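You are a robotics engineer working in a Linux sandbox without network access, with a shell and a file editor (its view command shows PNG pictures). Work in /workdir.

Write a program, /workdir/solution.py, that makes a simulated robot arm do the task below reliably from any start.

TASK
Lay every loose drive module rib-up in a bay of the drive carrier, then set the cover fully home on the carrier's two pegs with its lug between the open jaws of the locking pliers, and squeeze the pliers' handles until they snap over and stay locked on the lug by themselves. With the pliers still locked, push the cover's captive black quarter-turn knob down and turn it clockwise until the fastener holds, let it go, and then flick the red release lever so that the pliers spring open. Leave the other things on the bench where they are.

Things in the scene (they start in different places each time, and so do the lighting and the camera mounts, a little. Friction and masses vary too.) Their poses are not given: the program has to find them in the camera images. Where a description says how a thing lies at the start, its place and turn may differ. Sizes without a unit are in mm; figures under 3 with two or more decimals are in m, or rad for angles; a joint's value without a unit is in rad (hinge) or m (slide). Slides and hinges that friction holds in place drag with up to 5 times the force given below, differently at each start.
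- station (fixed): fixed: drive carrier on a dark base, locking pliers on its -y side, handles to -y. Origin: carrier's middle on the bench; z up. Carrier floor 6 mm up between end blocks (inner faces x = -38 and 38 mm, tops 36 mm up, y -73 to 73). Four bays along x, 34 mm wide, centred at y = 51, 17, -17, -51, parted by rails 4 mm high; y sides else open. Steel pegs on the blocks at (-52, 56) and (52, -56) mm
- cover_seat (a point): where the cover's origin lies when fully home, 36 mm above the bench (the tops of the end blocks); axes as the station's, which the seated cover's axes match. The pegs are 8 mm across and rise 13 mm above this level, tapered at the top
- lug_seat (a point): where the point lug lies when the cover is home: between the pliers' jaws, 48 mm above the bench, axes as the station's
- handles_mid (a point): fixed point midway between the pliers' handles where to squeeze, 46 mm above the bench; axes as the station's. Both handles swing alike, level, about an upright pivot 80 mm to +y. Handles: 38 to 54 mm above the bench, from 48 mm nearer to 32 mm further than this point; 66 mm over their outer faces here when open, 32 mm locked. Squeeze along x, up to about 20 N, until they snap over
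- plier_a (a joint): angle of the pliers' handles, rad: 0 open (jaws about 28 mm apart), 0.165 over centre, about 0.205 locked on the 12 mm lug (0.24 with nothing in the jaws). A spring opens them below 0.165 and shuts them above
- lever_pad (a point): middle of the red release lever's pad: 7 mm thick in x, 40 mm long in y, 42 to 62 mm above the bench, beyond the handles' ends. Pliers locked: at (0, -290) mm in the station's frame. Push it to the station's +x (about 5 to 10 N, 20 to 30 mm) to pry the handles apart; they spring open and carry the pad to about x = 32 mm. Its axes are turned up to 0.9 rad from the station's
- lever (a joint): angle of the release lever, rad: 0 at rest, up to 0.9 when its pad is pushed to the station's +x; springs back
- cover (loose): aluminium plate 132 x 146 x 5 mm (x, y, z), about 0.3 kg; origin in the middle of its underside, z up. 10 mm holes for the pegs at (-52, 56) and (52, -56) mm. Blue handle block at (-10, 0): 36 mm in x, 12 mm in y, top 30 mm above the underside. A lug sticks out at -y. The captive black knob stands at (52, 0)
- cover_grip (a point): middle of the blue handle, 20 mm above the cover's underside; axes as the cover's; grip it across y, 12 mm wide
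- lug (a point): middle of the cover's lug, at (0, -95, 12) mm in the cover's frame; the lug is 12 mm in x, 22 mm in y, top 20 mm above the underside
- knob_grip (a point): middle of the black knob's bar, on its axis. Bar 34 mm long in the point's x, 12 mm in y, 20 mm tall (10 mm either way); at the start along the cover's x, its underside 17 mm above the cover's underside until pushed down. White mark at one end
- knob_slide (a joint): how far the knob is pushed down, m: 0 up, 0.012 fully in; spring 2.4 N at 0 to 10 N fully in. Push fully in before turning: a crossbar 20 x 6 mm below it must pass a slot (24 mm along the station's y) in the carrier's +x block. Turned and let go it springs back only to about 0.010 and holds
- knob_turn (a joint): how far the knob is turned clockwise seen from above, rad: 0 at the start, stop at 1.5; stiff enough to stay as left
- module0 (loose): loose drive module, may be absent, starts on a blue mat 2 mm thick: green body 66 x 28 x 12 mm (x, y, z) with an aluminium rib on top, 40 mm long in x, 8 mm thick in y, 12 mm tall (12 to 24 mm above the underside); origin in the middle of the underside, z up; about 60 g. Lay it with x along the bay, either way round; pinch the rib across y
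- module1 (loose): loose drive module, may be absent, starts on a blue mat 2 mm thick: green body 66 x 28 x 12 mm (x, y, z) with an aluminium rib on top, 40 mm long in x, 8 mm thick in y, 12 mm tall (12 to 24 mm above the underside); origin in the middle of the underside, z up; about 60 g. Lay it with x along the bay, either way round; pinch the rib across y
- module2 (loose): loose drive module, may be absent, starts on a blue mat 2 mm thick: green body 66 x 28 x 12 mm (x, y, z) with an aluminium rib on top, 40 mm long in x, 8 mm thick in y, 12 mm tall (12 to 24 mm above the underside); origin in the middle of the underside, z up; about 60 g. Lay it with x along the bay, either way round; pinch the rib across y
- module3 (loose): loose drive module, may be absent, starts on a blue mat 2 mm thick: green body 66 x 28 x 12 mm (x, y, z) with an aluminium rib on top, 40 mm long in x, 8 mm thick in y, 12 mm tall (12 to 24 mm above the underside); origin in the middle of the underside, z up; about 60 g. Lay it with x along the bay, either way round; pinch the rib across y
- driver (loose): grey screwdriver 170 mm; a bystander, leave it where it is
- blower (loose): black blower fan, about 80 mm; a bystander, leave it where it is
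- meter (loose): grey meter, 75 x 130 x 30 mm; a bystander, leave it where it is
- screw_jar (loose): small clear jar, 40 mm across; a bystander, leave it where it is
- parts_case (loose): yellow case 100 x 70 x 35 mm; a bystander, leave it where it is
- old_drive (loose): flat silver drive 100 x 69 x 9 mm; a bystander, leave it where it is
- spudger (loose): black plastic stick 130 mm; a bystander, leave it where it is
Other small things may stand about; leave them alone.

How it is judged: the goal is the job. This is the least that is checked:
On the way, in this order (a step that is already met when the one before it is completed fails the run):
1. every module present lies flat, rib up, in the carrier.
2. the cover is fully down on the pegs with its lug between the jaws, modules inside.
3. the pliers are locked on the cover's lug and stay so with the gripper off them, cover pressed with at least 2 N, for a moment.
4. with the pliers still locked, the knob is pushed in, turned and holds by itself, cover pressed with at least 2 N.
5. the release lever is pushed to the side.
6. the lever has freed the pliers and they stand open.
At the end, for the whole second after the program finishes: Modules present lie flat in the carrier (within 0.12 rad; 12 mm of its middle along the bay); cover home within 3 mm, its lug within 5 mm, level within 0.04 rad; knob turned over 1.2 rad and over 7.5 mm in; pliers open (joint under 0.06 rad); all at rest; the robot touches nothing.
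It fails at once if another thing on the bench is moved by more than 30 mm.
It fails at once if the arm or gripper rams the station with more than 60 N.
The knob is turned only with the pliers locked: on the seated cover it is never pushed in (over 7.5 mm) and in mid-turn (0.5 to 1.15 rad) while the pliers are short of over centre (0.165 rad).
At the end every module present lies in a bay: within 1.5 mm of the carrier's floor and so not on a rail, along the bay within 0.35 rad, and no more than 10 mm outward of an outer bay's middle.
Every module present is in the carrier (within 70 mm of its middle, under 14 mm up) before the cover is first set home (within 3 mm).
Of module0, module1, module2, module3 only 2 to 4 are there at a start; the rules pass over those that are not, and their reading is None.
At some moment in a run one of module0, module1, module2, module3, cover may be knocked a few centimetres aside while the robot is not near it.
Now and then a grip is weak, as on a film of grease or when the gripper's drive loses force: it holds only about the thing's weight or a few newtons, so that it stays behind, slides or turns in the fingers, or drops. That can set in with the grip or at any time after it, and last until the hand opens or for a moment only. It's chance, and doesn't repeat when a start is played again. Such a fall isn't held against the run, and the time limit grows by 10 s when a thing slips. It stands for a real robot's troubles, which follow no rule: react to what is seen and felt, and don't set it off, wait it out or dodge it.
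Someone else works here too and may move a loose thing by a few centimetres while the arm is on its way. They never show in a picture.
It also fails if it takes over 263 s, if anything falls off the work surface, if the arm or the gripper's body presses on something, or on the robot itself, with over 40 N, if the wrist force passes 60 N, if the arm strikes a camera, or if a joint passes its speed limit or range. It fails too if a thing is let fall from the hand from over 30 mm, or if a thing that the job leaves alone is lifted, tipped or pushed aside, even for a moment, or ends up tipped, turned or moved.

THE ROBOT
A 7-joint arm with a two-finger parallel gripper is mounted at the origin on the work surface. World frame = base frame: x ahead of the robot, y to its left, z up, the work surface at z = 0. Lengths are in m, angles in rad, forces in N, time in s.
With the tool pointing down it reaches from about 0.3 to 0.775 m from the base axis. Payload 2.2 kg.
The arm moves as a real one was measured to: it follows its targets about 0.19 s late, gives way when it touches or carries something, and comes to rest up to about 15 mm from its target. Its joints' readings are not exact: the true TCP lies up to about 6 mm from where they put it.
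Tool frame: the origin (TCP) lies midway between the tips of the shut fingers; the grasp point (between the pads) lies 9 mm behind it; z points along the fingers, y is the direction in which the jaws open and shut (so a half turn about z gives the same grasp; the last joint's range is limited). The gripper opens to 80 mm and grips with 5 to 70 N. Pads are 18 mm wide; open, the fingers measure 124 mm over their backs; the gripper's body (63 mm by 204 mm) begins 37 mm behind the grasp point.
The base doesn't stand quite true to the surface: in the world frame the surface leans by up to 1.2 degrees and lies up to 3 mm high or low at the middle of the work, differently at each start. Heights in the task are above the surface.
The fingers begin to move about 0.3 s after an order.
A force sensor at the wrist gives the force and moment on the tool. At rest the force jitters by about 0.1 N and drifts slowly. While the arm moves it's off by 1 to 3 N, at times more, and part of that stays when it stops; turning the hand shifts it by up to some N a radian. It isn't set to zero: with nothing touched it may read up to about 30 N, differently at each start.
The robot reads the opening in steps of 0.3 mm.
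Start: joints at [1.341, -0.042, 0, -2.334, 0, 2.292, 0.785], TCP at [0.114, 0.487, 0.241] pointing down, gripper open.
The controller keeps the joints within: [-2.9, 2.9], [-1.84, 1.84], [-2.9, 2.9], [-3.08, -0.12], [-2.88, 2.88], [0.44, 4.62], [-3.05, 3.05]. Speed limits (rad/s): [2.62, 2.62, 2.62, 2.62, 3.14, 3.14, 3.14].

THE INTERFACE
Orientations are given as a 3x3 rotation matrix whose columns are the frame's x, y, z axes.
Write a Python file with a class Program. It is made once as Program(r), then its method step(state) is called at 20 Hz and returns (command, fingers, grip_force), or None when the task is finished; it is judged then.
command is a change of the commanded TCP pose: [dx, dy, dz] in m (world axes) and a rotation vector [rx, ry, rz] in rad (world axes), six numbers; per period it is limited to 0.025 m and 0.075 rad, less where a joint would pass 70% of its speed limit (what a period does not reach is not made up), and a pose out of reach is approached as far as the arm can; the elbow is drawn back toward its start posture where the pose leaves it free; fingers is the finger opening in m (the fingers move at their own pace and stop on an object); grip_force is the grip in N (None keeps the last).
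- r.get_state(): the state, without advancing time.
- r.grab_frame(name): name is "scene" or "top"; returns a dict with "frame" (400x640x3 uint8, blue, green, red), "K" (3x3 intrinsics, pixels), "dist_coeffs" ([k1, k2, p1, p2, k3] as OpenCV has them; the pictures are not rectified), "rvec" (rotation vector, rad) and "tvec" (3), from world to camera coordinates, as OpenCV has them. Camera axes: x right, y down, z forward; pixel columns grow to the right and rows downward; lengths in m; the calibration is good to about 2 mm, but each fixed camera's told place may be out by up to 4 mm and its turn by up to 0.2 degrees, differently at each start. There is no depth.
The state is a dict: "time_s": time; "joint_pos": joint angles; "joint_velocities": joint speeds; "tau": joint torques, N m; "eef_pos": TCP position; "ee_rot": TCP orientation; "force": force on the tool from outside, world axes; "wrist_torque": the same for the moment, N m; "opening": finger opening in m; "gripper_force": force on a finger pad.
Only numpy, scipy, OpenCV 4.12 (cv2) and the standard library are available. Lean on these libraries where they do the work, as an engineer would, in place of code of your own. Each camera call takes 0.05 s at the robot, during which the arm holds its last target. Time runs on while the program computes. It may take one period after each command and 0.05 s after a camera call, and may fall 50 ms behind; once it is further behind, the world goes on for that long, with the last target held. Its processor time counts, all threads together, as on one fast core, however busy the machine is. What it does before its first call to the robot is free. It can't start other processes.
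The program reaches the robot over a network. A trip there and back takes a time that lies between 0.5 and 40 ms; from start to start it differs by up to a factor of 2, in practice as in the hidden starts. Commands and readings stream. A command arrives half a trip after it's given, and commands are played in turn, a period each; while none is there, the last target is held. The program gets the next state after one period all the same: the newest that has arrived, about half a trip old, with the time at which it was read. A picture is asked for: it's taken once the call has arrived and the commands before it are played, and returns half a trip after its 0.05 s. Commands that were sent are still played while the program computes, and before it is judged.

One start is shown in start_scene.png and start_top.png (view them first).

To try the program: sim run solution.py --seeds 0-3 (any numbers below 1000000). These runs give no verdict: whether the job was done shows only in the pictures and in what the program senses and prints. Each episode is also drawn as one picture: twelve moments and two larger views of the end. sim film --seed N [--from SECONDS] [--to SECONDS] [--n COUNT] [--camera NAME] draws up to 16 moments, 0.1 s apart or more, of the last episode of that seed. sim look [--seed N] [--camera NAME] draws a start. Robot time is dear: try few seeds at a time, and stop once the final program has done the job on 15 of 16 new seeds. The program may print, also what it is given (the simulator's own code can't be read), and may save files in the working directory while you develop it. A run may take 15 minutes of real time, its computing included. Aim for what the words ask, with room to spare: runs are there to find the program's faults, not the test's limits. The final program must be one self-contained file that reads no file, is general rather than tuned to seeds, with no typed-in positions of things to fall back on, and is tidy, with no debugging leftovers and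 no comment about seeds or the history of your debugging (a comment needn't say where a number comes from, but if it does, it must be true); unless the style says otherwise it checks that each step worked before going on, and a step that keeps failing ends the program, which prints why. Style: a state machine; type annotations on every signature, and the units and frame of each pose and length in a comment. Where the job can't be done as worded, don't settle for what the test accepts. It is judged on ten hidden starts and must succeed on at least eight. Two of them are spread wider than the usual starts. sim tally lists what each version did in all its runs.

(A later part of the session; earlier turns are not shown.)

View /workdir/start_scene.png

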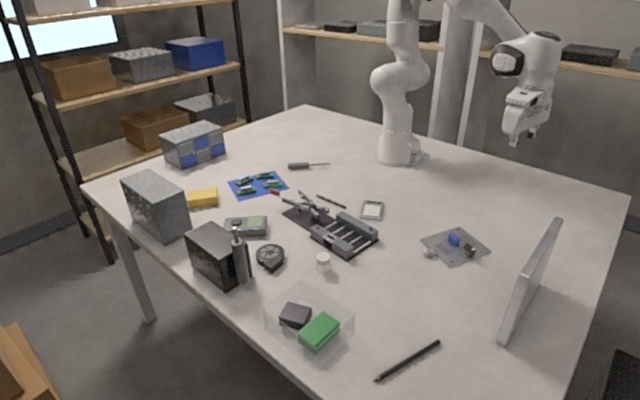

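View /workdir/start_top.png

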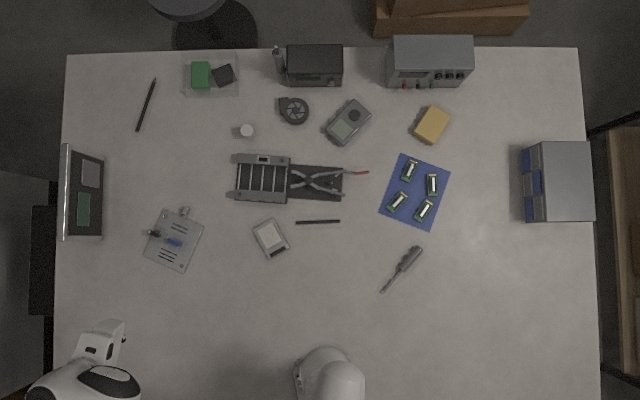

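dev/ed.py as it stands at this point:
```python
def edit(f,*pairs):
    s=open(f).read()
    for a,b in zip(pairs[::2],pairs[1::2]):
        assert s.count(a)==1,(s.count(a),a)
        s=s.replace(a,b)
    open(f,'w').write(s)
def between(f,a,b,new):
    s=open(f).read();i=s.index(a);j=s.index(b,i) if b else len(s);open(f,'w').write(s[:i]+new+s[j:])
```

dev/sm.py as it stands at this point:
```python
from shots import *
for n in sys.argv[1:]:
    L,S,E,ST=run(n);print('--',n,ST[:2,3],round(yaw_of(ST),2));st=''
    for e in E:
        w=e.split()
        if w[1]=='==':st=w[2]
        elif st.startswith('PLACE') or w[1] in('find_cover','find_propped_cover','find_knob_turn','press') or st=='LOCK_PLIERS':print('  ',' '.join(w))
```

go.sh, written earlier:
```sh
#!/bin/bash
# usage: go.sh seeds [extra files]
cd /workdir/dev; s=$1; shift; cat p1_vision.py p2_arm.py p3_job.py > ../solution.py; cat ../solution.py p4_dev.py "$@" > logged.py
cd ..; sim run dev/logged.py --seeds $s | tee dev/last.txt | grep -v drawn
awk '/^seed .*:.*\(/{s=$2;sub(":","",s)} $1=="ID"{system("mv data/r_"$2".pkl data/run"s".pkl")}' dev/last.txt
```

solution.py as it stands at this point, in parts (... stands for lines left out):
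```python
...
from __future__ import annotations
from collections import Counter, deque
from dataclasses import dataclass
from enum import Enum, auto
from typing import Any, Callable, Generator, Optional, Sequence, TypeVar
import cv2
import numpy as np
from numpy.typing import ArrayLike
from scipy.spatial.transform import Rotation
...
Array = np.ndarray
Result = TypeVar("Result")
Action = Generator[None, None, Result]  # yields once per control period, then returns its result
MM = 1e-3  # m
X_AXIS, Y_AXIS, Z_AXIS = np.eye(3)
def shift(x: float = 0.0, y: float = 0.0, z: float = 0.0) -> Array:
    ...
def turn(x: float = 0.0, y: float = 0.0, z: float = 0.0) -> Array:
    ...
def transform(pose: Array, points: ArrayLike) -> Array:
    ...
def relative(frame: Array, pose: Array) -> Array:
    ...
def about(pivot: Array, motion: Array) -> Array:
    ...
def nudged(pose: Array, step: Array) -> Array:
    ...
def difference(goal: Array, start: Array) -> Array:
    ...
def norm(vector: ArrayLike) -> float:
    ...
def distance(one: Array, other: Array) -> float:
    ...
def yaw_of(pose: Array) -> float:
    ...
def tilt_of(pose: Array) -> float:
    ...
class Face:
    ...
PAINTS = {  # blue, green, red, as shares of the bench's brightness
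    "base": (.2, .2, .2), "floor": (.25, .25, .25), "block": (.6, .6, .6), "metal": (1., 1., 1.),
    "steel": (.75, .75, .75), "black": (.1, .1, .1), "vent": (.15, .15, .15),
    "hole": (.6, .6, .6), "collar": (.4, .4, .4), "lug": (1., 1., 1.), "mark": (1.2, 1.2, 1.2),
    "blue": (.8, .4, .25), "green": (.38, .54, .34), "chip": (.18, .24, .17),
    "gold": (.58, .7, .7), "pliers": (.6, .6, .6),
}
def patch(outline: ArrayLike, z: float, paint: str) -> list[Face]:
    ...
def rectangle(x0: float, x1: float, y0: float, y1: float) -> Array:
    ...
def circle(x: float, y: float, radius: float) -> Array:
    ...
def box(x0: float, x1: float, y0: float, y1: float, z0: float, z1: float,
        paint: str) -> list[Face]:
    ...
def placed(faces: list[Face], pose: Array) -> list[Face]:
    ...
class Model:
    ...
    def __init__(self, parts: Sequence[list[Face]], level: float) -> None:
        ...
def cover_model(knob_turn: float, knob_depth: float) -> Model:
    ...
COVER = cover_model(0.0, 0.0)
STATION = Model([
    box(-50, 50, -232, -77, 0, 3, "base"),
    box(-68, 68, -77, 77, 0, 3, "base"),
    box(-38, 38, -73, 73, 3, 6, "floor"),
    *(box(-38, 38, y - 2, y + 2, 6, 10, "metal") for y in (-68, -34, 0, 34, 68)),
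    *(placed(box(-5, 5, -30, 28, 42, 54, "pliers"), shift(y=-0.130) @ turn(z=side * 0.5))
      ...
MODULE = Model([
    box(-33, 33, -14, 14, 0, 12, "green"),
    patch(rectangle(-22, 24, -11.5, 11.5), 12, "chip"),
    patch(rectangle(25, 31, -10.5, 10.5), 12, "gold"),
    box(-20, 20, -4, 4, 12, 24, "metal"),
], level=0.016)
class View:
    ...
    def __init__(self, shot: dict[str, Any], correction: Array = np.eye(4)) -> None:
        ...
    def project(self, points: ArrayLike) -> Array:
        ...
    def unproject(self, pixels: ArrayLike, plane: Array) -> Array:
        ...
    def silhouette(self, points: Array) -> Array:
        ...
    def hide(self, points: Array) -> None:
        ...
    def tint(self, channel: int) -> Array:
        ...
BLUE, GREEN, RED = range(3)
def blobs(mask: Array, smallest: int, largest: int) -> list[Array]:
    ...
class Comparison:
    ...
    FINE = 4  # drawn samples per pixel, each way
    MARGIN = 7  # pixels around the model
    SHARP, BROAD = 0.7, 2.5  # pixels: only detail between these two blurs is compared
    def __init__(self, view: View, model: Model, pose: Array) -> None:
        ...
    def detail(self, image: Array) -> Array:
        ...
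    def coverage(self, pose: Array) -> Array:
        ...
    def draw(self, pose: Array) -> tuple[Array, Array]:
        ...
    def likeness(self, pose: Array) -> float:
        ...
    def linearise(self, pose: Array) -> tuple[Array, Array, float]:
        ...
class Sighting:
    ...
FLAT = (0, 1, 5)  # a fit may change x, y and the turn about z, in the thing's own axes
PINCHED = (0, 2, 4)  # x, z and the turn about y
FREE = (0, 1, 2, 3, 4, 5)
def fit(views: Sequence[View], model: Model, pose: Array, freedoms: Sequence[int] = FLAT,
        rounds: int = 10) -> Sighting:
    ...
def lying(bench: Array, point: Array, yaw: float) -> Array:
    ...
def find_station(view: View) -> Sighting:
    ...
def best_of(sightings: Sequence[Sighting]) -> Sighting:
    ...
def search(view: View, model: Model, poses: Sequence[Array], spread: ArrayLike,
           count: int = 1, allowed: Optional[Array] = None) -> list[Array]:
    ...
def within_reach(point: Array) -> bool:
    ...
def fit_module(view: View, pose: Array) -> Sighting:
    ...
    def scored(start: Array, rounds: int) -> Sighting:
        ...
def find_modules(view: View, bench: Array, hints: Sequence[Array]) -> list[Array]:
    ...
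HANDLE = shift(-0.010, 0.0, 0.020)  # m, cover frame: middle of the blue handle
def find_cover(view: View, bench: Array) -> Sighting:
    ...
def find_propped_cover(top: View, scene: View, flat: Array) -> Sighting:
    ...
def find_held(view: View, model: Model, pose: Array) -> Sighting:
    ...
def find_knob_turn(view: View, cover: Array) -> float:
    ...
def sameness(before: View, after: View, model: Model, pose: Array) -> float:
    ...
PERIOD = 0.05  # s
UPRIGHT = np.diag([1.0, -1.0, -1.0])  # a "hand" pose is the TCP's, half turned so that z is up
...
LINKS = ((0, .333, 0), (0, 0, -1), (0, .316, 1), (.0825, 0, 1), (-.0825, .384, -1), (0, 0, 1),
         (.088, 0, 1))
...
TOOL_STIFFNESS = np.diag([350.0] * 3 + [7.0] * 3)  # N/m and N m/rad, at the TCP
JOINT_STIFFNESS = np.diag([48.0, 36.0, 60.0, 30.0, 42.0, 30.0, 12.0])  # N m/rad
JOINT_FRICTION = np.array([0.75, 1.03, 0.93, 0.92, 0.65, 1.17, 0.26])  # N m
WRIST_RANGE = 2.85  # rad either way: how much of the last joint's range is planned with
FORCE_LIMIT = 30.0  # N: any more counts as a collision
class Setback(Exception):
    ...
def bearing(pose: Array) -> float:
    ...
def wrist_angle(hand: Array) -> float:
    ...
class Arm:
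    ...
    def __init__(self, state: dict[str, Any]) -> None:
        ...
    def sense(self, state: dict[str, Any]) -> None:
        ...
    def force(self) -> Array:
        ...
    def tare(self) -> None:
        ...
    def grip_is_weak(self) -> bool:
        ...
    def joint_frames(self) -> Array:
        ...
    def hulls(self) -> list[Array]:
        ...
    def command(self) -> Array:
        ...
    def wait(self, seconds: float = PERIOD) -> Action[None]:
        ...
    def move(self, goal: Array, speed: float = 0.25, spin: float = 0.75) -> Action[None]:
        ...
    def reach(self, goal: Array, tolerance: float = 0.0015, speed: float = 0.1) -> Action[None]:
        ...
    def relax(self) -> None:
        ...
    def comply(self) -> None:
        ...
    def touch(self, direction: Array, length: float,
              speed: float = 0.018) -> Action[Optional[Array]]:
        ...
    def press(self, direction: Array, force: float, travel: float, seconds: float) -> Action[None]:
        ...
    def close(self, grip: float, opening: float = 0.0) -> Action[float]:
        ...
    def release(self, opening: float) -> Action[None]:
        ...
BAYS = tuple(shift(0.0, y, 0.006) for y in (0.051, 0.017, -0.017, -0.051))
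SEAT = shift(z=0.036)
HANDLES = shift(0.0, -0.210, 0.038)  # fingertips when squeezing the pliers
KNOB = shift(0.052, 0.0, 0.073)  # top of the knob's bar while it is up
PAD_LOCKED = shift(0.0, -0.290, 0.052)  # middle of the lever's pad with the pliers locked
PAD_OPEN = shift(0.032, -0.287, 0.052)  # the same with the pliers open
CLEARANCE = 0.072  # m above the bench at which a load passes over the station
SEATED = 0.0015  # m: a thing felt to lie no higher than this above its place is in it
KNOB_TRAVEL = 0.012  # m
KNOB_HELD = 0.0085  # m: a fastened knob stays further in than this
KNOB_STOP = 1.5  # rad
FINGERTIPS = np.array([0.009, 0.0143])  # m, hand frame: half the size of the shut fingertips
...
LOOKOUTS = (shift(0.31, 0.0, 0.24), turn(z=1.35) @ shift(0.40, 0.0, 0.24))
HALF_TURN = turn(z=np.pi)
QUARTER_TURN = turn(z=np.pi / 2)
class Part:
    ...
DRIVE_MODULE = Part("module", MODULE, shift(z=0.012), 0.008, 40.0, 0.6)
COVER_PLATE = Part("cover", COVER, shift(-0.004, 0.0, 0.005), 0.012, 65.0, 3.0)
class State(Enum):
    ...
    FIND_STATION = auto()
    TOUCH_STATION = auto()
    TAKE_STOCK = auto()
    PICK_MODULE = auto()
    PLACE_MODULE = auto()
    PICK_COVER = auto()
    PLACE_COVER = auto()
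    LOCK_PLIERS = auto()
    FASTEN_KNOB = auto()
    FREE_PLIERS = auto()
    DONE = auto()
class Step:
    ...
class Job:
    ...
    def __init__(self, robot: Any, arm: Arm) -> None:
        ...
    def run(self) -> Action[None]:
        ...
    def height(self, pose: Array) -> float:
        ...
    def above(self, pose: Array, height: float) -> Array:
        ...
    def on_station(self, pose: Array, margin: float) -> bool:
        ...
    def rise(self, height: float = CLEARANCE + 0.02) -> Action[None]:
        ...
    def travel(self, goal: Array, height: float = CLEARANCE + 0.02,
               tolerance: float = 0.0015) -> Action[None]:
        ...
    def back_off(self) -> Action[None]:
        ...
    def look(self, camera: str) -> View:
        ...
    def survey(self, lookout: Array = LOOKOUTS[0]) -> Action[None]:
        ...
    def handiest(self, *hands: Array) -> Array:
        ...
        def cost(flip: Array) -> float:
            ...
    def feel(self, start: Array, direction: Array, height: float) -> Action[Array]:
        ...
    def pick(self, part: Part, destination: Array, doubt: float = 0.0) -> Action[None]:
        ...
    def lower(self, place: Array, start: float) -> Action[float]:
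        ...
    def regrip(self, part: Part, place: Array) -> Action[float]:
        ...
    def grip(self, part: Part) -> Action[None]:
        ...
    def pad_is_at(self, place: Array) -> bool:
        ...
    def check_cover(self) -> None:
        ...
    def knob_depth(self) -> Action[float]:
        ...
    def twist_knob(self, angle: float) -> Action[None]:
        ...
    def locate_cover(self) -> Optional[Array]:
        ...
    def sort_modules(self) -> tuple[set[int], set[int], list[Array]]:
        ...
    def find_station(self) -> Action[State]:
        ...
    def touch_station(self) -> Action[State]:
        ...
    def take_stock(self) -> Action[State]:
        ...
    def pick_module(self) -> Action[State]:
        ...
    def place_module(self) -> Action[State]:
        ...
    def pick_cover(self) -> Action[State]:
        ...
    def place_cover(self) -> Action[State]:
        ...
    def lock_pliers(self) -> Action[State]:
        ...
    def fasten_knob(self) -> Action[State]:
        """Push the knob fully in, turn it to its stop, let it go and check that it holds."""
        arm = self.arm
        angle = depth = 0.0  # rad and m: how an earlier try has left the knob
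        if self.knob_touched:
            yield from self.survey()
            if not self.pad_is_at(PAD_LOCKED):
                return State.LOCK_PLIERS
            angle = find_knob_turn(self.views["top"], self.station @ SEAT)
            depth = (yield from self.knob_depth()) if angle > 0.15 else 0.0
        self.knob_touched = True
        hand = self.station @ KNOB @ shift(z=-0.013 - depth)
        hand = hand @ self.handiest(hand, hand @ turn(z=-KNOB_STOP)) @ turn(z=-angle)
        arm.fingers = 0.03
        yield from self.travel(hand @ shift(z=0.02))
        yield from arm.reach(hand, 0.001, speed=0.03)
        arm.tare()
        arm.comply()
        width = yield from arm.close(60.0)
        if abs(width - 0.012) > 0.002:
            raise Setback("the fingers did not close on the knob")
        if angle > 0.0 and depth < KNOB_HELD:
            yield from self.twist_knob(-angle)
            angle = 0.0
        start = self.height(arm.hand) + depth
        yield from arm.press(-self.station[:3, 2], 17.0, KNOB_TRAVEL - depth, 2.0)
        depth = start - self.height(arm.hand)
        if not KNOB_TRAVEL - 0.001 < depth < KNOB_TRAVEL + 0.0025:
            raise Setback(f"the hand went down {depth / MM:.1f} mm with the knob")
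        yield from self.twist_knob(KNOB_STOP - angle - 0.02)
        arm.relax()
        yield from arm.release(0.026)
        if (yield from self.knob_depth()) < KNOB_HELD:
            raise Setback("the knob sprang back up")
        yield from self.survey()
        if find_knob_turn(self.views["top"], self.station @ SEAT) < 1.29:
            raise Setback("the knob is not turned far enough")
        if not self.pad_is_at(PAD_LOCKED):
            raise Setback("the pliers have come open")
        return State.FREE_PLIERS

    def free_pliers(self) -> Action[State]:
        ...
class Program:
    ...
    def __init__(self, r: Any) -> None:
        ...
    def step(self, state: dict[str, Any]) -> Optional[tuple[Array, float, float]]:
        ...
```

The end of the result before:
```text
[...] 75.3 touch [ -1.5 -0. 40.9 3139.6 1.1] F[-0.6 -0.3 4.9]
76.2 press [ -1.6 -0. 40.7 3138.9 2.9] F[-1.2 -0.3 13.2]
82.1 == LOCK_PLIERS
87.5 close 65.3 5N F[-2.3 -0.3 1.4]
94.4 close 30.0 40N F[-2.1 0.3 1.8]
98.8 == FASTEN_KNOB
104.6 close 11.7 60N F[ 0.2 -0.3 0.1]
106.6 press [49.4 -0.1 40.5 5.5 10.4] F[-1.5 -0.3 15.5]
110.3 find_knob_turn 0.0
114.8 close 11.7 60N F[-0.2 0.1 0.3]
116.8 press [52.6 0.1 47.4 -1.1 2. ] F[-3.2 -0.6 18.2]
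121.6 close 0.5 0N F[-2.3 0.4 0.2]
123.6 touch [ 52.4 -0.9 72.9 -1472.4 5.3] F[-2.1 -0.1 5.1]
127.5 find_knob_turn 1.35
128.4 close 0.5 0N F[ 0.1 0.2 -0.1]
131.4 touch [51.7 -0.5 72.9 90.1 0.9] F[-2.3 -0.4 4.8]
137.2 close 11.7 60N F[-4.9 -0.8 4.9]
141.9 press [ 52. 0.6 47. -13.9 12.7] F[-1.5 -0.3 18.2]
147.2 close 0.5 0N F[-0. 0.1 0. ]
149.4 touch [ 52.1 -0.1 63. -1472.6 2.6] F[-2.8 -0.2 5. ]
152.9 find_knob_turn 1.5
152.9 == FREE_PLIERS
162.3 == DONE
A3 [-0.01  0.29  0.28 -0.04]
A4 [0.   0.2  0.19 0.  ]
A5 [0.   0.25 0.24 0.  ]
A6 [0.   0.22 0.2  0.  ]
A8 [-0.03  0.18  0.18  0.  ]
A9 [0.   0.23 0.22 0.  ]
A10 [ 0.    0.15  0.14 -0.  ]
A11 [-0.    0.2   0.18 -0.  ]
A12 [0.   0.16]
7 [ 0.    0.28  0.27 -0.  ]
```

```bash
cd /workdir/dev; python3 - <<'E'
from ed import *
between('p3_job.py','        angle = depth = 0.0','        hand = self.station @ KNOB @ shift(z=-0.013','''        if self.knob_touched:
            yield from self.survey()
            if not self.pad_is_at(PAD_LOCKED):
                return State.LOCK_PLIERS
        self.knob_touched = True
        angle = find_knob_turn(self.views["top"], self.station @ SEAT)  # rad
        if angle > 0.15:
            depth = yield from self.knob_depth()  # m
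        else:
            angle = depth = 0.0
''')
E
cat p1_vision.py p2_arm.py p3_job.py > ../solution.py; awk 'length>100{print FILENAME": "FNR}' ../solution.py; wc -l ../solution.py; cat p3_job.py
```

```bash
cd /workdir/dev; sed -n '/def command/,$p' p2_arm.py; ./go.sh 1; python3 sm.py 1
```

```text
1330 ../solution.py


# --------------------------------------------------------------------------------------- job

# Places in the station's frame, m.
BAYS = tuple(shift(0.0, y, 0.006) for y in (0.051, 0.017, -0.017, -0.051))
SEAT = shift(z=0.036)
HANDLES = shift(0.0, -0.210, 0.038)  # fingertips when squeezing the pliers
KNOB = shift(0.052, 0.0, 0.073)  # top of the knob's bar while it is up
PAD_LOCKED = shift(0.0, -0.290, 0.052)  # middle of the lever's pad with the pliers locked
PAD_OPEN = shift(0.032, -0.287, 0.052)  # the same with the pliers open
CLEARANCE = 0.072  # m above the bench at which a load passes over the station
SEATED = 0.0015  # m: a thing felt to lie no higher than this above its place is in it

KNOB_TRAVEL = 0.012  # m
KNOB_HELD = 0.0085  # m: a fastened knob stays further in than this
KNOB_STOP = 1.5  # rad
FINGERTIPS = np.array([0.009, 0.0143])  # m, hand frame: half the size of the shut fingertips
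# Hand poses (m, world) that leave the cameras a clear view; each hides another bit of the bench.
LOOKOUTS = (shift(0.31, 0.0, 0.24), turn(z=1.35) @ shift(0.40, 0.0, 0.24))
HALF_TURN = turn(z=np.pi)
QUARTER_TURN = turn(z=np.pi / 2)


@dataclass(frozen=True)
class Part:
    """How a kind of loose thing is recognised and held."""
    name: str
    model: Model
    grasp: Array  # hand pose in its frame (m): the fingertips rest on it, astride the grip
    width: float  # m across the grip
    grip: float  # N
    weight: float  # N


DRIVE_MODULE = Part("module", MODULE, shift(z=0.012), 0.008, 40.0, 0.6)
COVER_PLATE = Part("cover", COVER, shift(-0.004, 0.0, 0.005), 0.012, 65.0, 3.0)


class State(Enum):
    """The steps of the job."""
    FIND_STATION = auto()
    TOUCH_STATION = auto()
    TAKE_STOCK = auto()
    PICK_MODULE = auto()
    PLACE_MODULE = auto()
    PICK_COVER = auto()
    PLACE_COVER = auto()
    LOCK_PLIERS = auto()
    FASTEN_KNOB = auto()
    FREE_PLIERS = auto()
    DONE = auto()


@dataclass(frozen=True)
class Step:
    """What a state does, where to go on from if it fails, and how often it may fail."""
    act: Callable[[], Action[State]]
    retry: State
    tries: int


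class Job:
    """The state machine."""

    def __init__(self, robot: Any, arm: Arm) -> None:
        self.robot, self.arm = robot, arm
        self.state = State.FIND_STATION
        self.station = np.eye(4)  # world pose; its xy plane is the bench
        self.corrections = {"top": np.eye(4), "scene": np.eye(4)}  # m, world, per camera
        self.views: dict[str, View] = {}  # from the latest survey
        self.module_count = 2  # the most seen at once, and there are at least two
        self.filled: set[int] = set()  # bays in which a module was felt to reach the floor
        self.bay = 0  # the bay being filled
        self.target = np.eye(4)  # world pose of the thing to pick up
        self.doubted = np.eye(4)  # world pose of the last target that seemed to have moved
        self.grasp = np.eye(4)  # hand pose in the held thing's frame, m
        self.knob_touched = False
        self.steps = {
            State.FIND_STATION: Step(self.find_station, State.FIND_STATION, 3),
            State.TOUCH_STATION: Step(self.touch_station, State.FIND_STATION, 3),
            State.TAKE_STOCK: Step(self.take_stock, State.TAKE_STOCK, 2),
            State.PICK_MODULE: Step(self.pick_module, State.TAKE_STOCK, 8),
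            State.PLACE_MODULE: Step(self.place_module, State.TAKE_STOCK, 6),
            State.PICK_COVER: Step(self.pick_cover, State.TAKE_STOCK, 6),
            State.PLACE_COVER: Step(self.place_cover, State.TAKE_STOCK, 4),
            State.LOCK_PLIERS: Step(self.lock_pliers, State.LOCK_PLIERS, 4),
            State.FASTEN_KNOB: Step(self.fasten_knob, State.FASTEN_KNOB, 4),
            State.FREE_PLIERS: Step(self.free_pliers, State.FREE_PLIERS, 3),
        }

    def run(self) -> Action[None]:
        """Work through the states until the job is done or a step keeps failing."""
        failures: Counter[State] = Counter()
        while self.state is not State.DONE:
            step = self.steps[self.state]
            try:
                self.state = yield from step.act()
            except Setback as setback:
                failures[self.state] += 1
                print(f"{self.arm.state['time_s']:.1f} s, {self.state.name}: {setback}")
                yield from self.back_off()
                if failures[self.state] >= step.tries:
                    print(f"Giving up: {self.state.name} failed {step.tries} times ({setback}).")
                    return
                self.state = step.retry
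        print(f"Job done with {self.module_count} modules.")

    # Moves and looks that the states share.

    def height(self, pose: Array) -> float:
        """How far (m) a world pose lies above the bench."""
        return float(relative(self.station, pose)[2, 3])

    def above(self, pose: Array, height: float) -> Array:
        """A world pose, raised if need be to height m above the bench."""
        return shift(*self.station[:3, 2] * max(0.0, height - self.height(pose))) @ pose

    def on_station(self, pose: Array, margin: float) -> bool:
        """Whether a world pose lies over the carrier or the pliers, or within margin m of them."""
        x, y = relative(self.station, pose)[:2, 3]
        return bool(abs(x) < 0.066 + margin and -0.250 - margin < y < 0.073 + margin)

    def rise(self, height: float = CLEARANCE + 0.02) -> Action[None]:
        """Lift the hand straight up to at least height m above the bench."""
        if self.height(self.arm.reference) < height - 0.001:
            yield from self.arm.move(self.above(self.arm.reference, height), speed=0.15)
            yield from self.arm.wait(0.1)

    def travel(self, goal: Array, height: float = CLEARANCE + 0.02,
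               tolerance: float = 0.0015) -> Action[None]:
        """Go up, across at no less than height m above the bench, and down to a world pose."""
        yield from self.rise(height)
        yield from self.arm.move(self.above(goal, height))
        yield from self.arm.wait(0.1)
        self.arm.tare()
        yield from self.arm.reach(goal, tolerance, speed=0.12)

    def back_off(self) -> Action[None]:
        """After a setback: set down what is held, let go and rise."""
        arm = self.arm
        arm.comply()
        arm.relax()
        loaded, arm.load, arm.guarded = arm.load > 0, 0.0, False
        yield from arm.wait(0.4)
        if loaded:
            yield from arm.touch(-self.station[:3, 2], self.height(arm.hand), speed=0.03)
        if arm.fingers < arm.opening - 0.003:
            yield from arm.release(min(arm.opening + 0.014, 0.08))
        yield from self.rise()
        arm.tare()
        arm.guarded = True

    def look(self, camera: str) -> View:
        """A new picture, with the robot masked out."""
        view = View(self.robot.grab_frame(camera), self.corrections[camera])
        for hull in self.arm.hulls():
            view.hide(hull)
        return view

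    def survey(self, lookout: Array = LOOKOUTS[0]) -> Action[None]:
        """Move the hand aside to a world pose and take a picture with each camera."""
        yield from self.rise()
        yield from self.arm.move(lookout)
        yield from self.arm.wait(0.3)
        self.arm.tare()
        self.views = {camera: self.look(camera) for camera in self.corrections}

    def handiest(self, *hands: Array) -> Array:
        """No turn or a half turn: which one, appended to world hand poses, suits the wrist."""
        def cost(flip: Array) -> float:
            angles = [wrist_angle(hand @ flip) for hand in hands]
            turning = np.abs(np.diff([wrist_angle(self.arm.reference), *angles])).sum()
            return turning + 100 * max(0.0, np.abs(angles).max() - WRIST_RANGE)
        return min((np.eye(4), HALF_TURN), key=cost)

    def feel(self, start: Array, direction: Array, height: float) -> Action[Array]:
        """Touch the station from a hand pose (m) along a direction, both in its frame.

        The hand gets there at height m above the bench. Returns the TCP at contact (m, world).
        """
        yield from self.travel(self.station @ start, height, tolerance=0.003)
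        direction = self.station[:3, :3] @ direction
        contact = yield from self.arm.touch(direction, 0.04)
        if contact is None:
            raise Setback("the station is not where it was seen")
        yield from self.arm.move(shift(*-0.004 * direction) @ self.arm.reference)
        return contact[:3, 3]

    def pick(self, part: Part, destination: Array, doubt: float = 0.0) -> Action[None]:
        """Grip the target in a way that also suits its destination (world pose), and lift it.

        If it may lie up to doubt m higher than thought, it is felt for along the line of sight.
        """
        arm = self.arm
        self.grasp = part.grasp @ self.handiest(self.target @ part.grasp, destination @ part.grasp)
        hand = self.target @ self.grasp
        arm.fingers = part.width + 0.017
        yield from self.travel(hand @ shift(z=0.075), tolerance=0.005)
        if (sameness(self.views["scene"], self.look("scene"), part.model, self.target) < 0.8
                and distance(self.target, self.doubted) > 0.003):
            self.doubted = self.target
            raise Setback(f"the {part.name} has been moved")
        sight = self.views["top"].centre - hand[:3, 3]
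        line = sight / norm(sight) if doubt else hand[:3, 2]
        start = part.model.corners[:, 2].max() - part.grasp[2, 3] + 0.005 + doubt  # m
        yield from arm.reach(shift(*line * start) @ hand, tolerance=0.002)
        contact = yield from arm.touch(-line, start + 0.015, speed=0.022)
        if contact is None:
            raise Setback(f"the fingers did not meet the {part.name}")
        yield from self.grip(part)
        corners = transform(relative(self.station, self.target), part.model.corners)  # m
        hanging = self.height(hand) - corners[:, 2].min()  # m by which it hangs below the hand
        yield from self.rise(max(CLEARANCE + hanging, self.height(arm.hand) + 0.035))
        if arm.grip_is_weak():
            raise Setback(f"the grip is too weak to carry the {part.name}")

    def lower(self, place: Array, start: float) -> Action[float]:
        """Lower the held thing from start m above a world pose; how far (m) above it it stops."""
        hand = place @ self.grasp
        yield from self.travel(hand @ shift(z=start), self.height(hand) + start, tolerance=0.0012)
        contact = yield from self.arm.touch(-place[:3, 2], start + 0.014)
        if contact is None:
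            raise Setback("the load met nothing to rest on")
        return float(relative(hand, contact)[2, 3])

    def regrip(self, part: Part, place: Array) -> Action[float]:
        """Let the held part rest and feel how far (m) above a world pose it really lies.

        This also undoes any slide in the fingers, which are left just open.
        """
        yield from self.arm.release(part.width + 0.003)
        contact = yield from self.arm.touch(-place[:3, 2], 0.025)
        if contact is None:
            raise Setback(f"the {part.name} is no longer under the fingers")
        return float(relative(place @ part.grasp, contact)[2, 3])

    def grip(self, part: Part) -> Action[None]:
        """Shut the fingers on a part and check its width."""
        width = yield from self.arm.close(part.grip)
        if abs(width - part.width) > 0.002:
            raise Setback(f"the fingers did not close on the {part.name}")
        self.arm.load = part.weight

    def pad_is_at(self, place: Array) -> bool:
        """Whether the latest survey shows the lever's red pad at a place (m, station frame)."""
        outline = np.insert(rectangle(-3, 3, -10, 10), 2, 0, axis=1) * MM  # the pad's frame
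        points = transform(self.station @ place, outline)
        redness = [cv2.mean(view.tint(RED), view.silhouette(points))[0]
                   for view in self.views.values()]
        return bool(np.mean(redness) > 0.06)

    def check_cover(self) -> None:
        """Make sure that the latest survey shows the cover home."""
        seen = fit([self.views["top"]], COVER, self.station @ SEAT)
        miss = difference(seen.pose, self.station @ SEAT)
        if seen.score < 0.5 or norm(miss[:3]) > 0.003 or norm(miss[3:]) > 0.04:
            raise Setback("the cover is not seen to lie home")

    def knob_depth(self) -> Action[float]:
        """Feel with the shut fingers how far (m) the knob stands pushed in."""
        yield from self.rise(0.08)
        yield from self.arm.close(20.0)
        yaw = yaw_of(relative(self.station, self.arm.reference))
        top = yield from self.feel(KNOB @ shift(z=0.007) @ turn(z=yaw), -Z_AXIS, 0.08)
        return KNOB[2, 3] - self.height(shift(*top))

    def twist_knob(self, angle: float) -> Action[None]:
        """Turn the gripped knob clockwise by angle rad, letting it guide the hand's place."""
        arm = self.arm
        arm.servoed = np.diag([0.0, 0.0, 0.0, 1.0, 1.0, 1.0])
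        yield from arm.move(arm.reference @ turn(z=-angle), spin=0.6)
        yield from arm.wait(0.4)
        arm.comply()

    def locate_cover(self) -> Optional[Array]:
        """The cover's world pose in the latest survey; what it hides is then masked out."""
        top = self.views["top"]
        seen = find_cover(top, self.station)
        if seen.score > 0 and (seen.score < 0.62 or self.on_station(seen.pose, 0.08)):
            seen = find_propped_cover(top, self.views["scene"], seen.pose)
        if seen.score < 0.55:
            return None
        top.hide(transform(seen.pose, COVER.corners))
        return seen.pose

    def sort_modules(self) -> tuple[set[int], set[int], list[Array]]:
        """From the latest survey: empty bays, bays still filled, other modules' world poses."""
        top = self.views["top"]
        green = (top.tint(GREEN) > 0.04).astype(np.uint8)
        bays = [self.station @ bay for bay in BAYS]
        inside = np.insert(rectangle(-30, 30, -9, 9), 2, 12, axis=1) * MM  # a bay's frame
        loose = find_modules(top, self.station, bays)
        empty, stowed = set(), set()
        for i, bay in enumerate(bays):
            region = top.silhouette(transform(bay, inside))
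            hidden = cv2.mean(top.clear, region)[0] < 0.8
            misses = [np.abs(relative(bay, pose)[:2, 3]) for pose in loose]  # m, station axes
            home = [np.all(miss < (0.010, 0.004)) for miss in misses]
            if i in self.filled and (hidden or any(home)):
                stowed.add(i)
                loose = [pose for pose, at_home in zip(loose, home) if not at_home]
            elif not (hidden or cv2.mean(green, region)[0] > 0.2
                      or any(np.all(miss < (0.03, 0.026)) for miss in misses)):
                empty.add(i)
        return empty, stowed, loose

    # The states.

    def find_station(self) -> Action[State]:
        """Find the station in the top view."""
        if self.views:
            yield from self.survey()
        else:
            self.views = {camera: self.look(camera) for camera in self.corrections}
        seen = find_station(self.views["top"])
        if seen.score < 0.5:
            raise Setback("the station is not to be seen")
        self.station = seen.pose
        return State.TOUCH_STATION

    def touch_station(self) -> Action[State]:
        """Feel the end blocks for the station's pose as the arm reads it; match the cameras."""
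        self.arm.fingers, self.arm.grip = 0.0, 60.0
        corner = SEAT @ shift(-0.052, -0.050)  # m, station frame: where it is first touched
        tops = [(yield from self.feel(corner @ shift(z=0.02), -Z_AXIS, 0.09))]
        self.station = self.station @ shift(z=self.height(shift(*tops[0])) - SEAT[2, 3])
        end = yield from self.feel(shift(-0.054, -0.106, 0.028), Y_AXIS, 0.044)
        near = yield from self.feel(shift(-0.012, -0.055, 0.028), -X_AXIS, 0.044)
        local = transform(np.linalg.inv(self.station), [near, end])  # m, station frame
        self.station = self.station @ shift(local[0, 0] + 0.038 - FINGERTIPS[0],
                                            local[1, 1] + 0.073 + FINGERTIPS[1])
        far = yield from self.feel(shift(-0.020, 0.055, 0.028), -X_AXIS, 0.0)
        along = (far - near) @ self.station[:3, :3]  # m, station axes
        self.station = self.station @ about(corner, turn(z=np.arctan2(-along[0], along[1])))
        tops.append((yield from self.feel(shift(0.052, 0.060, 0.045), -Z_AXIS, 0.046)))
        tops.append((yield from self.feel(shift(-0.052, 0.030, 0.045), -Z_AXIS, 0.046)))
        normal = np.cross(tops[1] - tops[0], tops[2] - tops[0])
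        lean = np.cross(Z_AXIS, normal / norm(normal) @ self.station[:3, :3])  # rad, station axes
        if norm(lean) > 0.045 or abs(along[0]) > 0.004:
            raise Setback("the end blocks do not feel as they look")
        self.station = self.station @ about(corner, turn(*lean))
        twist = 0.0  # rad between the cameras' headings and the arm's; the top view tells it best
        for camera, view in self.views.items():
            seen = fit([view], STATION, search(view, STATION, [self.station], 7)[0], rounds=20)
            if seen.score < 0.5:
                raise Setback(f"the {camera} camera does not show the station where it was felt")
            miss = difference(self.station, seen.pose)
            twist = miss[5] if camera == "top" else twist
            ray = self.station[:3, 3] - view.centre
            across = miss[:3] - ray * (miss[:3] @ ray) / (ray @ ray)  # m, world
            self.corrections[camera] = (about(self.station, turn(z=twist)) @ shift(*across)
                                        @ self.corrections[camera])
        return State.TAKE_STOCK

    def take_stock(self) -> Action[State]:
        """See which modules lie in their bays and where the cover is, and choose what is next."""
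        for lookout in LOOKOUTS:
            yield from self.survey(lookout)
            cover = self.locate_cover() if len(self.filled) >= self.module_count else None
            empty, stowed, loose = self.sort_modules()
            self.filled -= empty
            waiting = sum(not self.on_station(pose, 0.0) for pose in loose)
            self.module_count = max(self.module_count, min(len(stowed) + waiting, len(BAYS)))
            if len(stowed) >= self.module_count:
                if cover is not None:
                    self.target = cover
                    return State.PICK_COVER
            elif loose:
                nearest = min(loose, key=lambda pose: distance(pose, self.station))
                ways = {i: distance(self.station @ bay, nearest) for i, bay in enumerate(BAYS)}
                vacated = {i for i in ways if ways[i] < 0.025} - stowed
                if empty or vacated:
                    self.filled -= vacated
                    self.bay = max(empty, key=ways.get) if empty else min(vacated, key=ways.get)
                    self.target = nearest @ self.handiest(nearest)
                    return State.PICK_MODULE
        raise Setback("a module or the cover is not to be seen")

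    def pick_module(self) -> Action[State]:
        """Lift the chosen module by its rib."""
        doubt = 0.055 if self.on_station(self.target, 0.015) else 0.0  # m
        yield from self.pick(DRIVE_MODULE, self.station @ BAYS[self.bay], doubt)
        return State.PLACE_MODULE

    def place_module(self) -> Action[State]:
        """Lower the module into its bay until it is felt to lie on the floor."""
        bay = self.station @ BAYS[self.bay]
        self.grasp = DRIVE_MODULE.grasp @ self.handiest(bay)
        yield from self.arm.move(self.above(bay, CLEARANCE) @ self.grasp)
        alongs = deque([0.0, 0.005, -0.005, 0.011, -0.011])  # m, station x: places to try
        acrosses = deque([0.0, 0.0014, -0.0014, 0.0028, -0.0028])  # m, station y
        start = 0.038  # m above the floor: clear of the end blocks
        regripped = False
        while True:
            gap = yield from self.lower(bay @ shift(alongs[0], acrosses[0]), start)
            on_block = gap > 0.022
            if gap > SEATED and not on_block and not regripped:
                gap, regripped = (yield from self.regrip(DRIVE_MODULE, bay)), True
                if gap > SEATED:
                    yield from self.grip(DRIVE_MODULE)
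            if gap <= SEATED:
                break
            (alongs if on_block else acrosses).popleft()
            if not (alongs and acrosses):
                raise Setback("the module does not go down into its bay")
            start = gap + 0.005
        yield from self.arm.release(0.022)
        self.filled.add(self.bay)
        return State.TAKE_STOCK

    def pick_cover(self) -> Action[State]:
        """Lift the cover by its handle."""
        yield from self.pick(COVER_PLATE, self.station @ SEAT)
        return State.PLACE_COVER

    def place_cover(self) -> Action[State]:
        """Lower the cover over the pegs and press it home."""
        arm, seat = self.arm, self.station @ SEAT
        yield from arm.reach(self.above(seat, CLEARANCE) @ self.grasp, 0.003, speed=0.25)
        believed = arm.hand @ np.linalg.inv(self.grasp)
        seen = find_held(self.look("scene"), COVER, believed)
        if seen.score > 0.55:
            slip = relative(believed, seen.pose)
            if tilt_of(slip) < 0.15:  # one view cannot tell so small a swing from a slide
                slip = shift(slip[0, 3], 0.0, min(slip[2, 3], 0.0))
            self.grasp = relative(slip, self.grasp)
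        for x, y in np.array([(0, 0), (4, 0), (-4, 0), (0, 3), (0, -3)]) * MM:  # station frame
            gap = yield from self.lower(seat @ shift(x, y), 0.021)
            yield from arm.press(-seat[:3, 2], 10.0, max(gap, 0.0) / 2, 0.9)
            gap = relative(seat @ COVER_PLATE.grasp, arm.hand)[2, 3]
            arm.relax()
            if gap > SEATED:
                gap = yield from self.regrip(COVER_PLATE, seat)
            if gap <= SEATED:
                break
            yield from self.grip(COVER_PLATE)
            self.grasp[2, 3] = COVER_PLATE.grasp[2, 3]
        else:
            raise Setback("the cover does not go down over the pegs")
        yield from arm.release(0.03)
        yield from self.survey()
        self.check_cover()
        return State.LOCK_PLIERS

    def lock_pliers(self) -> Action[State]:
        """Squeeze the handles over centre, let go and see that they stay shut."""
        arm, hand = self.arm, self.station @ HANDLES @ QUARTER_TURN
        arm.fingers = 0.08
        hand = hand @ self.handiest(hand)
        yield from self.travel(hand @ shift(z=0.03))
        yield from arm.reach(hand, speed=0.05)
        arm.comply()
        width = yield from arm.close(40.0, 0.02)
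        yield from arm.release(0.08)
        arm.relax()
        if not 0.0275 < width < 0.036:
            raise Setback(f"the handles stopped {width / MM:.0f} mm apart, not locked on the lug")
        yield from self.survey()
        if not self.pad_is_at(PAD_LOCKED):
            raise Setback("the pliers did not stay locked")
        return State.FASTEN_KNOB

    def fasten_knob(self) -> Action[State]:
        """Push the knob fully in, turn it to its stop, let it go and check that it holds."""
        arm = self.arm
        if self.knob_touched:
            yield from self.survey()
            if not self.pad_is_at(PAD_LOCKED):
                return State.LOCK_PLIERS
        self.knob_touched = True
        angle = find_knob_turn(self.views["top"], self.station @ SEAT)  # rad
        if angle > 0.15:
            depth = yield from self.knob_depth()  # m
        else:
            angle = depth = 0.0
        hand = self.station @ KNOB @ shift(z=-0.013 - depth)
        hand = hand @ self.handiest(hand, hand @ turn(z=-KNOB_STOP)) @ turn(z=-angle)
        arm.fingers = 0.03
        yield from self.travel(hand @ shift(z=0.02))
        yield from arm.reach(hand, 0.001, speed=0.03)
        arm.tare()
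        arm.comply()
        width = yield from arm.close(60.0)
        if abs(width - 0.012) > 0.002:
            raise Setback("the fingers did not close on the knob")
        if angle > 0.0 and depth < KNOB_HELD:
            yield from self.twist_knob(-angle)
            angle = 0.0
        start = self.height(arm.hand) + depth
        yield from arm.press(-self.station[:3, 2], 17.0, KNOB_TRAVEL - depth, 2.0)
        depth = start - self.height(arm.hand)
        if not KNOB_TRAVEL - 0.001 < depth < KNOB_TRAVEL + 0.0025:
            raise Setback(f"the hand went down {depth / MM:.1f} mm with the knob")
        yield from self.twist_knob(KNOB_STOP - angle - 0.02)
        arm.relax()
        yield from arm.release(0.026)
        if (yield from self.knob_depth()) < KNOB_HELD:
            raise Setback("the knob sprang back up")
        yield from self.survey()
        if find_knob_turn(self.views["top"], self.station @ SEAT) < 1.29:
            raise Setback("the knob is not turned far enough")
        if not self.pad_is_at(PAD_LOCKED):
            raise Setback("the pliers have come open")
        return State.FREE_PLIERS

    def free_pliers(self) -> Action[State]:
        """Push the red lever aside with the shut fingers and see that the pliers stand open."""
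        arm = self.arm
        hand = self.station @ PAD_LOCKED @ shift(-0.022, 0.003, -0.008)
        arm.fingers, arm.grip = 0.0, 60.0
        yield from self.travel(hand)
        arm.tare()
        yield from arm.move(hand @ shift(x=0.044), speed=0.028)
        yield from arm.wait(0.4)
        yield from arm.move(hand @ shift(x=0.025))
        yield from self.survey()
        if not self.pad_is_at(PAD_OPEN):
            raise Setback("the pliers did not spring open")
        yield from arm.wait(0.5)
        return State.DONE


class Program:
    """Runs the job, one control period per call of step."""

    def __init__(self, r: Any) -> None:
        self.arm = Arm(r.get_state())
        self.job = Job(r, self.arm)
        self.routine = self.job.run()

    def step(self, state: dict[str, Any]) -> Optional[tuple[Array, float, float]]:
        """The TCP step (m and rad, world axes), opening (m) and grip (N); None when finished."""
        self.arm.sense(state)
        try:
            next(self.routine)
        except StopIteration:
            return None
        return self.arm.command(), self.arm.fingers, self.arm.grip
```

```text
    def command(self) -> Array:
        """This period's change of the commanded TCP pose (m and rad, world axes)."""
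        frames = self.joint_frames()
        axes = frames[:, :3, 2]
        jacobian = np.hstack([np.cross(axes, self.hand[:3, 3] - frames[:, :3, 3]), axes]).T
        inverse = np.linalg.pinv(jacobian)
        advance = difference(self.reference, self.history[-1])
        self.history.append(self.reference)
        lag = difference(self.reference, self.expected)
        self.expected = nudged(self.expected, 0.27 * difference(self.history[0], self.expected))
        error = self.servoed @ difference(self.expected, self.hand)
        change, self.error = error - self.servoed @ self.error, error
        self.sliding = np.clip(self.sliding + inverse @ advance / 0.0006
                               + 0.09 * np.clip(inverse @ error / 0.002, -1, 1), -1, 1)
        bound = np.array([0.004] * 3 + [0.02] * 3)  # m and rad
        calm = 1.0 / (1.0 + norm(lag / (2.4 * bound)) ** 2)
        self.integral = np.clip(self.integral + 1.6 * PERIOD * calm * np.clip(error, -bound, bound),
                                -8 * bound, 8 * bound)
        torques = (0.9 * JOINT_FRICTION * self.sliding
                   + jacobian[:3].T @ (self.push + self.load * Z_AXIS))  # N m
        stiffness = jacobian.T @ TOOL_STIFFNESS @ jacobian + JOINT_STIFFNESS
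        lead = (self.integral + np.clip(0.42 * error + change, -2 * bound, 2 * bound)
                + jacobian @ np.linalg.solve(stiffness, torques))
        step = difference(nudged(self.reference, lead), self.commanded)
        step /= max(1.0, norm(step[:3]) / 0.0245, norm(step[3:]) / 0.074,
                    np.abs(inverse @ step).max() / 0.088)
        self.commanded = nudged(self.commanded, step)
        return step

    def wait(self, seconds: float = PERIOD) -> Action[None]:
        """Let time pass, watching for a collision or a lost load."""
        for _ in range(round(seconds / PERIOD)):
            yield
            if self.guarded and norm(self.force) > FORCE_LIMIT:
                raise Setback("the hand ran into something")
            if self.load and self.opening < 0.004:
                self.load = 0.0
                raise Setback("the load slipped from the fingers")

    def move(self, goal: Array, speed: float = 0.25, spin: float = 0.75) -> Action[None]:
        """Lead the hand straight to a world pose, averaging up to speed m/s and spin rad/s."""
        start = self.reference
        wrist = wrist_angle(goal) - wrist_angle(start)
        yaw = bearing(goal) - bearing(start) - wrist  # rad, the way round that the wrist allows
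        travel = goal[:3, 3] - start[:3, 3]
        tilt = difference(turn(z=-yaw) @ goal, start)[3:]
        seconds = max(norm(travel) / speed, 2.15 * np.cbrt(norm(travel)),
                      (abs(yaw) + norm(tilt)) / spin, abs(wrist) / 0.92, PERIOD)
        nearest = min(0.34, norm(start[:2, 3]), norm(goal[:2, 3]))  # m to keep from the base axis
        count = int(np.ceil(seconds / PERIOD))
        for phase in np.arange(1, count + 1) / count:
            share = phase ** 3 * (10 - 15 * phase + 6 * phase ** 2)
            self.reference = nudged(nudged(start, share * np.r_[travel, tilt]),
                                    np.r_[np.zeros(5), share * yaw])
            self.reference[:2, 3] *= max(1.0, nearest / norm(self.reference[:2, 3]))
            yield from self.wait()

    def reach(self, goal: Array, tolerance: float = 0.0015, speed: float = 0.1) -> Action[None]:
        """Move to a world pose and give the hand time to come within tolerance m sideways."""
        yield from self.move(goal, speed)
        yield from self.wait(0.2)
        steady = 0
        for _ in range(round(2.0 / PERIOD)):
            yield from self.wait()
            miss = difference(goal, self.hand) * (1, 1, 0.3, 0.05, 0.05, 0.05)  # m
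            steady = steady + 1 if norm(miss) < tolerance else 0
            if steady == 3:
                return
        if norm(miss) > 0.006:
            raise Setback("the hand could not get to its place")

    def relax(self) -> None:
        """Stop pushing, and hold the hand where it has given way to."""
        yielded = (np.eye(6) - self.servoed) @ difference(self.hand, self.reference)
        self.reference = self.expected = nudged(self.reference, yielded)
        self.history.extend([self.reference] * len(self.history))
        self.servoed, self.push = np.eye(6), np.zeros(3)

    def comply(self) -> None:
        """Stop correcting the hand's pose, so that what it holds can guide it."""
        self.servoed = np.zeros((6, 6))

    def touch(self, direction: Array, length: float,
              speed: float = 0.018) -> Action[Optional[Array]]:
        """Feel along a world direction for up to length m; the hand's world pose at contact."""
        self.tare()
        for _ in range(int(length / (speed * PERIOD)) + 6):
            self.reference = shift(*direction * speed * PERIOD) @ self.reference
            yield from self.wait()
            if -self.force @ direction > 2.0:
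                self.servoed[:3, :3] -= np.outer(direction, direction)
                yield from self.wait(0.25)
                force = -self.force @ direction  # N
                held_back = difference(self.reference, self.hand)[:3] @ direction  # m
                if force > 4.0 or (force > 1.5 and held_back > 0.0028):
                    self.relax()
                    return self.hand
                self.servoed = np.eye(6)
        return None

    def press(self, direction: Array, force: float, travel: float, seconds: float) -> Action[None]:
        """Build up force N along a world direction, against something that gives by travel m."""
        self.comply()
        count = round(seconds / PERIOD)
        ramp = count * 2 // 3
        for i in range(count):
            if i < ramp:
                self.reference = shift(*direction * travel / ramp) @ self.reference
                self.push = self.push + direction * force / ramp
            elif i > ramp + 3:
                self.push = self.push + direction * 0.12 * (force + self.force @ direction)
            yield from self.wait()

    def close(self, grip: float, opening: float = 0.0) -> Action[float]:
        """Shut the fingers with grip N down to at least opening m; the opening (m) they stop at."""
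        self.fingers, self.grip = opening, grip
        yield from self.wait(0.4)
        recent: deque[float] = deque(maxlen=5)
        for _ in range(round(2.5 / PERIOD)):
            yield from self.wait()
            recent.append(self.opening)
            if len(recent) == recent.maxlen and np.ptp(recent) < 0.0004:
                break
        return self.opening

    def release(self, opening: float) -> Action[None]:
        """Open the fingers to opening m."""
        self.fingers, self.load = opening, 0.0
        for _ in range(round(2.0 / PERIOD)):
            yield from self.wait()
            if self.opening > opening - 0.001:
                break
seed 1: ran (157.72 s, 2.14 s of it while the program computed)
  peaks (forces smoothed over 0.04 s; joint_speed as a share of its limit): {'wrist_N': 18.85, 'joint_speed': 0.56}; upsets: ['module3 knocked at 38.7 s']
  printed:
    49.8 s, PICK_MODULE: the load slipped from the fingers
    Job done with 3 modules.
    ID 179943 corr [ 5.3 -9.5 -0.8 -7.5] [-0.8 -4.6  3.9 -7.5] lean [ 10.3  -0.3 999.9]
1 run
-- 1 [0.46 0.17] 0.13
   39.5 touch [ 1. 51.4 17.9 -3.3 5.3] F[-0.8 -0.1 5.1]
   66.1 touch [ 0.7 17.4 17.9 -6.2 4.9] F[-1.2 -0.5 4.9]
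   82.9 touch [ 0.9 -16.8 17.8 -1.2 4.8] F[-0.9 -0.5 4.9]
   86.2 find_cover [ 14.1 186.7 -0. -188.2 0. ] 0.74
   96.6 find_held [ -7.7 0.8 72. -3.3 103. ] 0.77 from [ 0. 0.8 70.7 -3.8 5.9]
   99.1 touch [ 5.1 0.7 59.1 0.3 3.8] F[-0.8 -0.1 4.2]
   100.0 press [ 4.4 0.7 56.1 3.7 2.7] F[-0.5 1. 13.7]
   101.3 touch [ 5.7 1. 54.7 2.8 7.7] F[-1. 0. 5.1]
   102.0 close 11.9 64N F[-0.3 0.2 1.5]
   104.7 touch [ 8.6 -0. 57.9 1.1 7.4] F[-0.1 0. 3.6]
   105.6 press [ 8.3 0.2 54.7 2.1 6.5] F[-0.5 0.5 14.2]
   106.8 touch [10.7 1.1 54.6 2.6 13.2] F[-1.2 -0. 4.3]
   107.4 close 12.4 31N F[-0.1 -0.1 0.6]
   110.5 touch [-1.5 0.4 53.2 1.6 4.7] F[-3.4 -0.5 4.8]
   111.4 press [-2.8 1.1 49.8 3.4 7.5] F[-4.9 -0.9 14. ]
   115.7 touch [-3.4 1. 40.9 3.2 7.7] F[-0.6 0.2 5.1]
   124.3 close 30.0 40N F[ 0.7 -1.9 -1.9]
   128.4 find_knob_turn 0.0
   136.2 press [51.1 0.6 46.9 1.3 6.6] F[-2.7 -0.7 18.1]
   146.9 find_knob_turn 1.45
```

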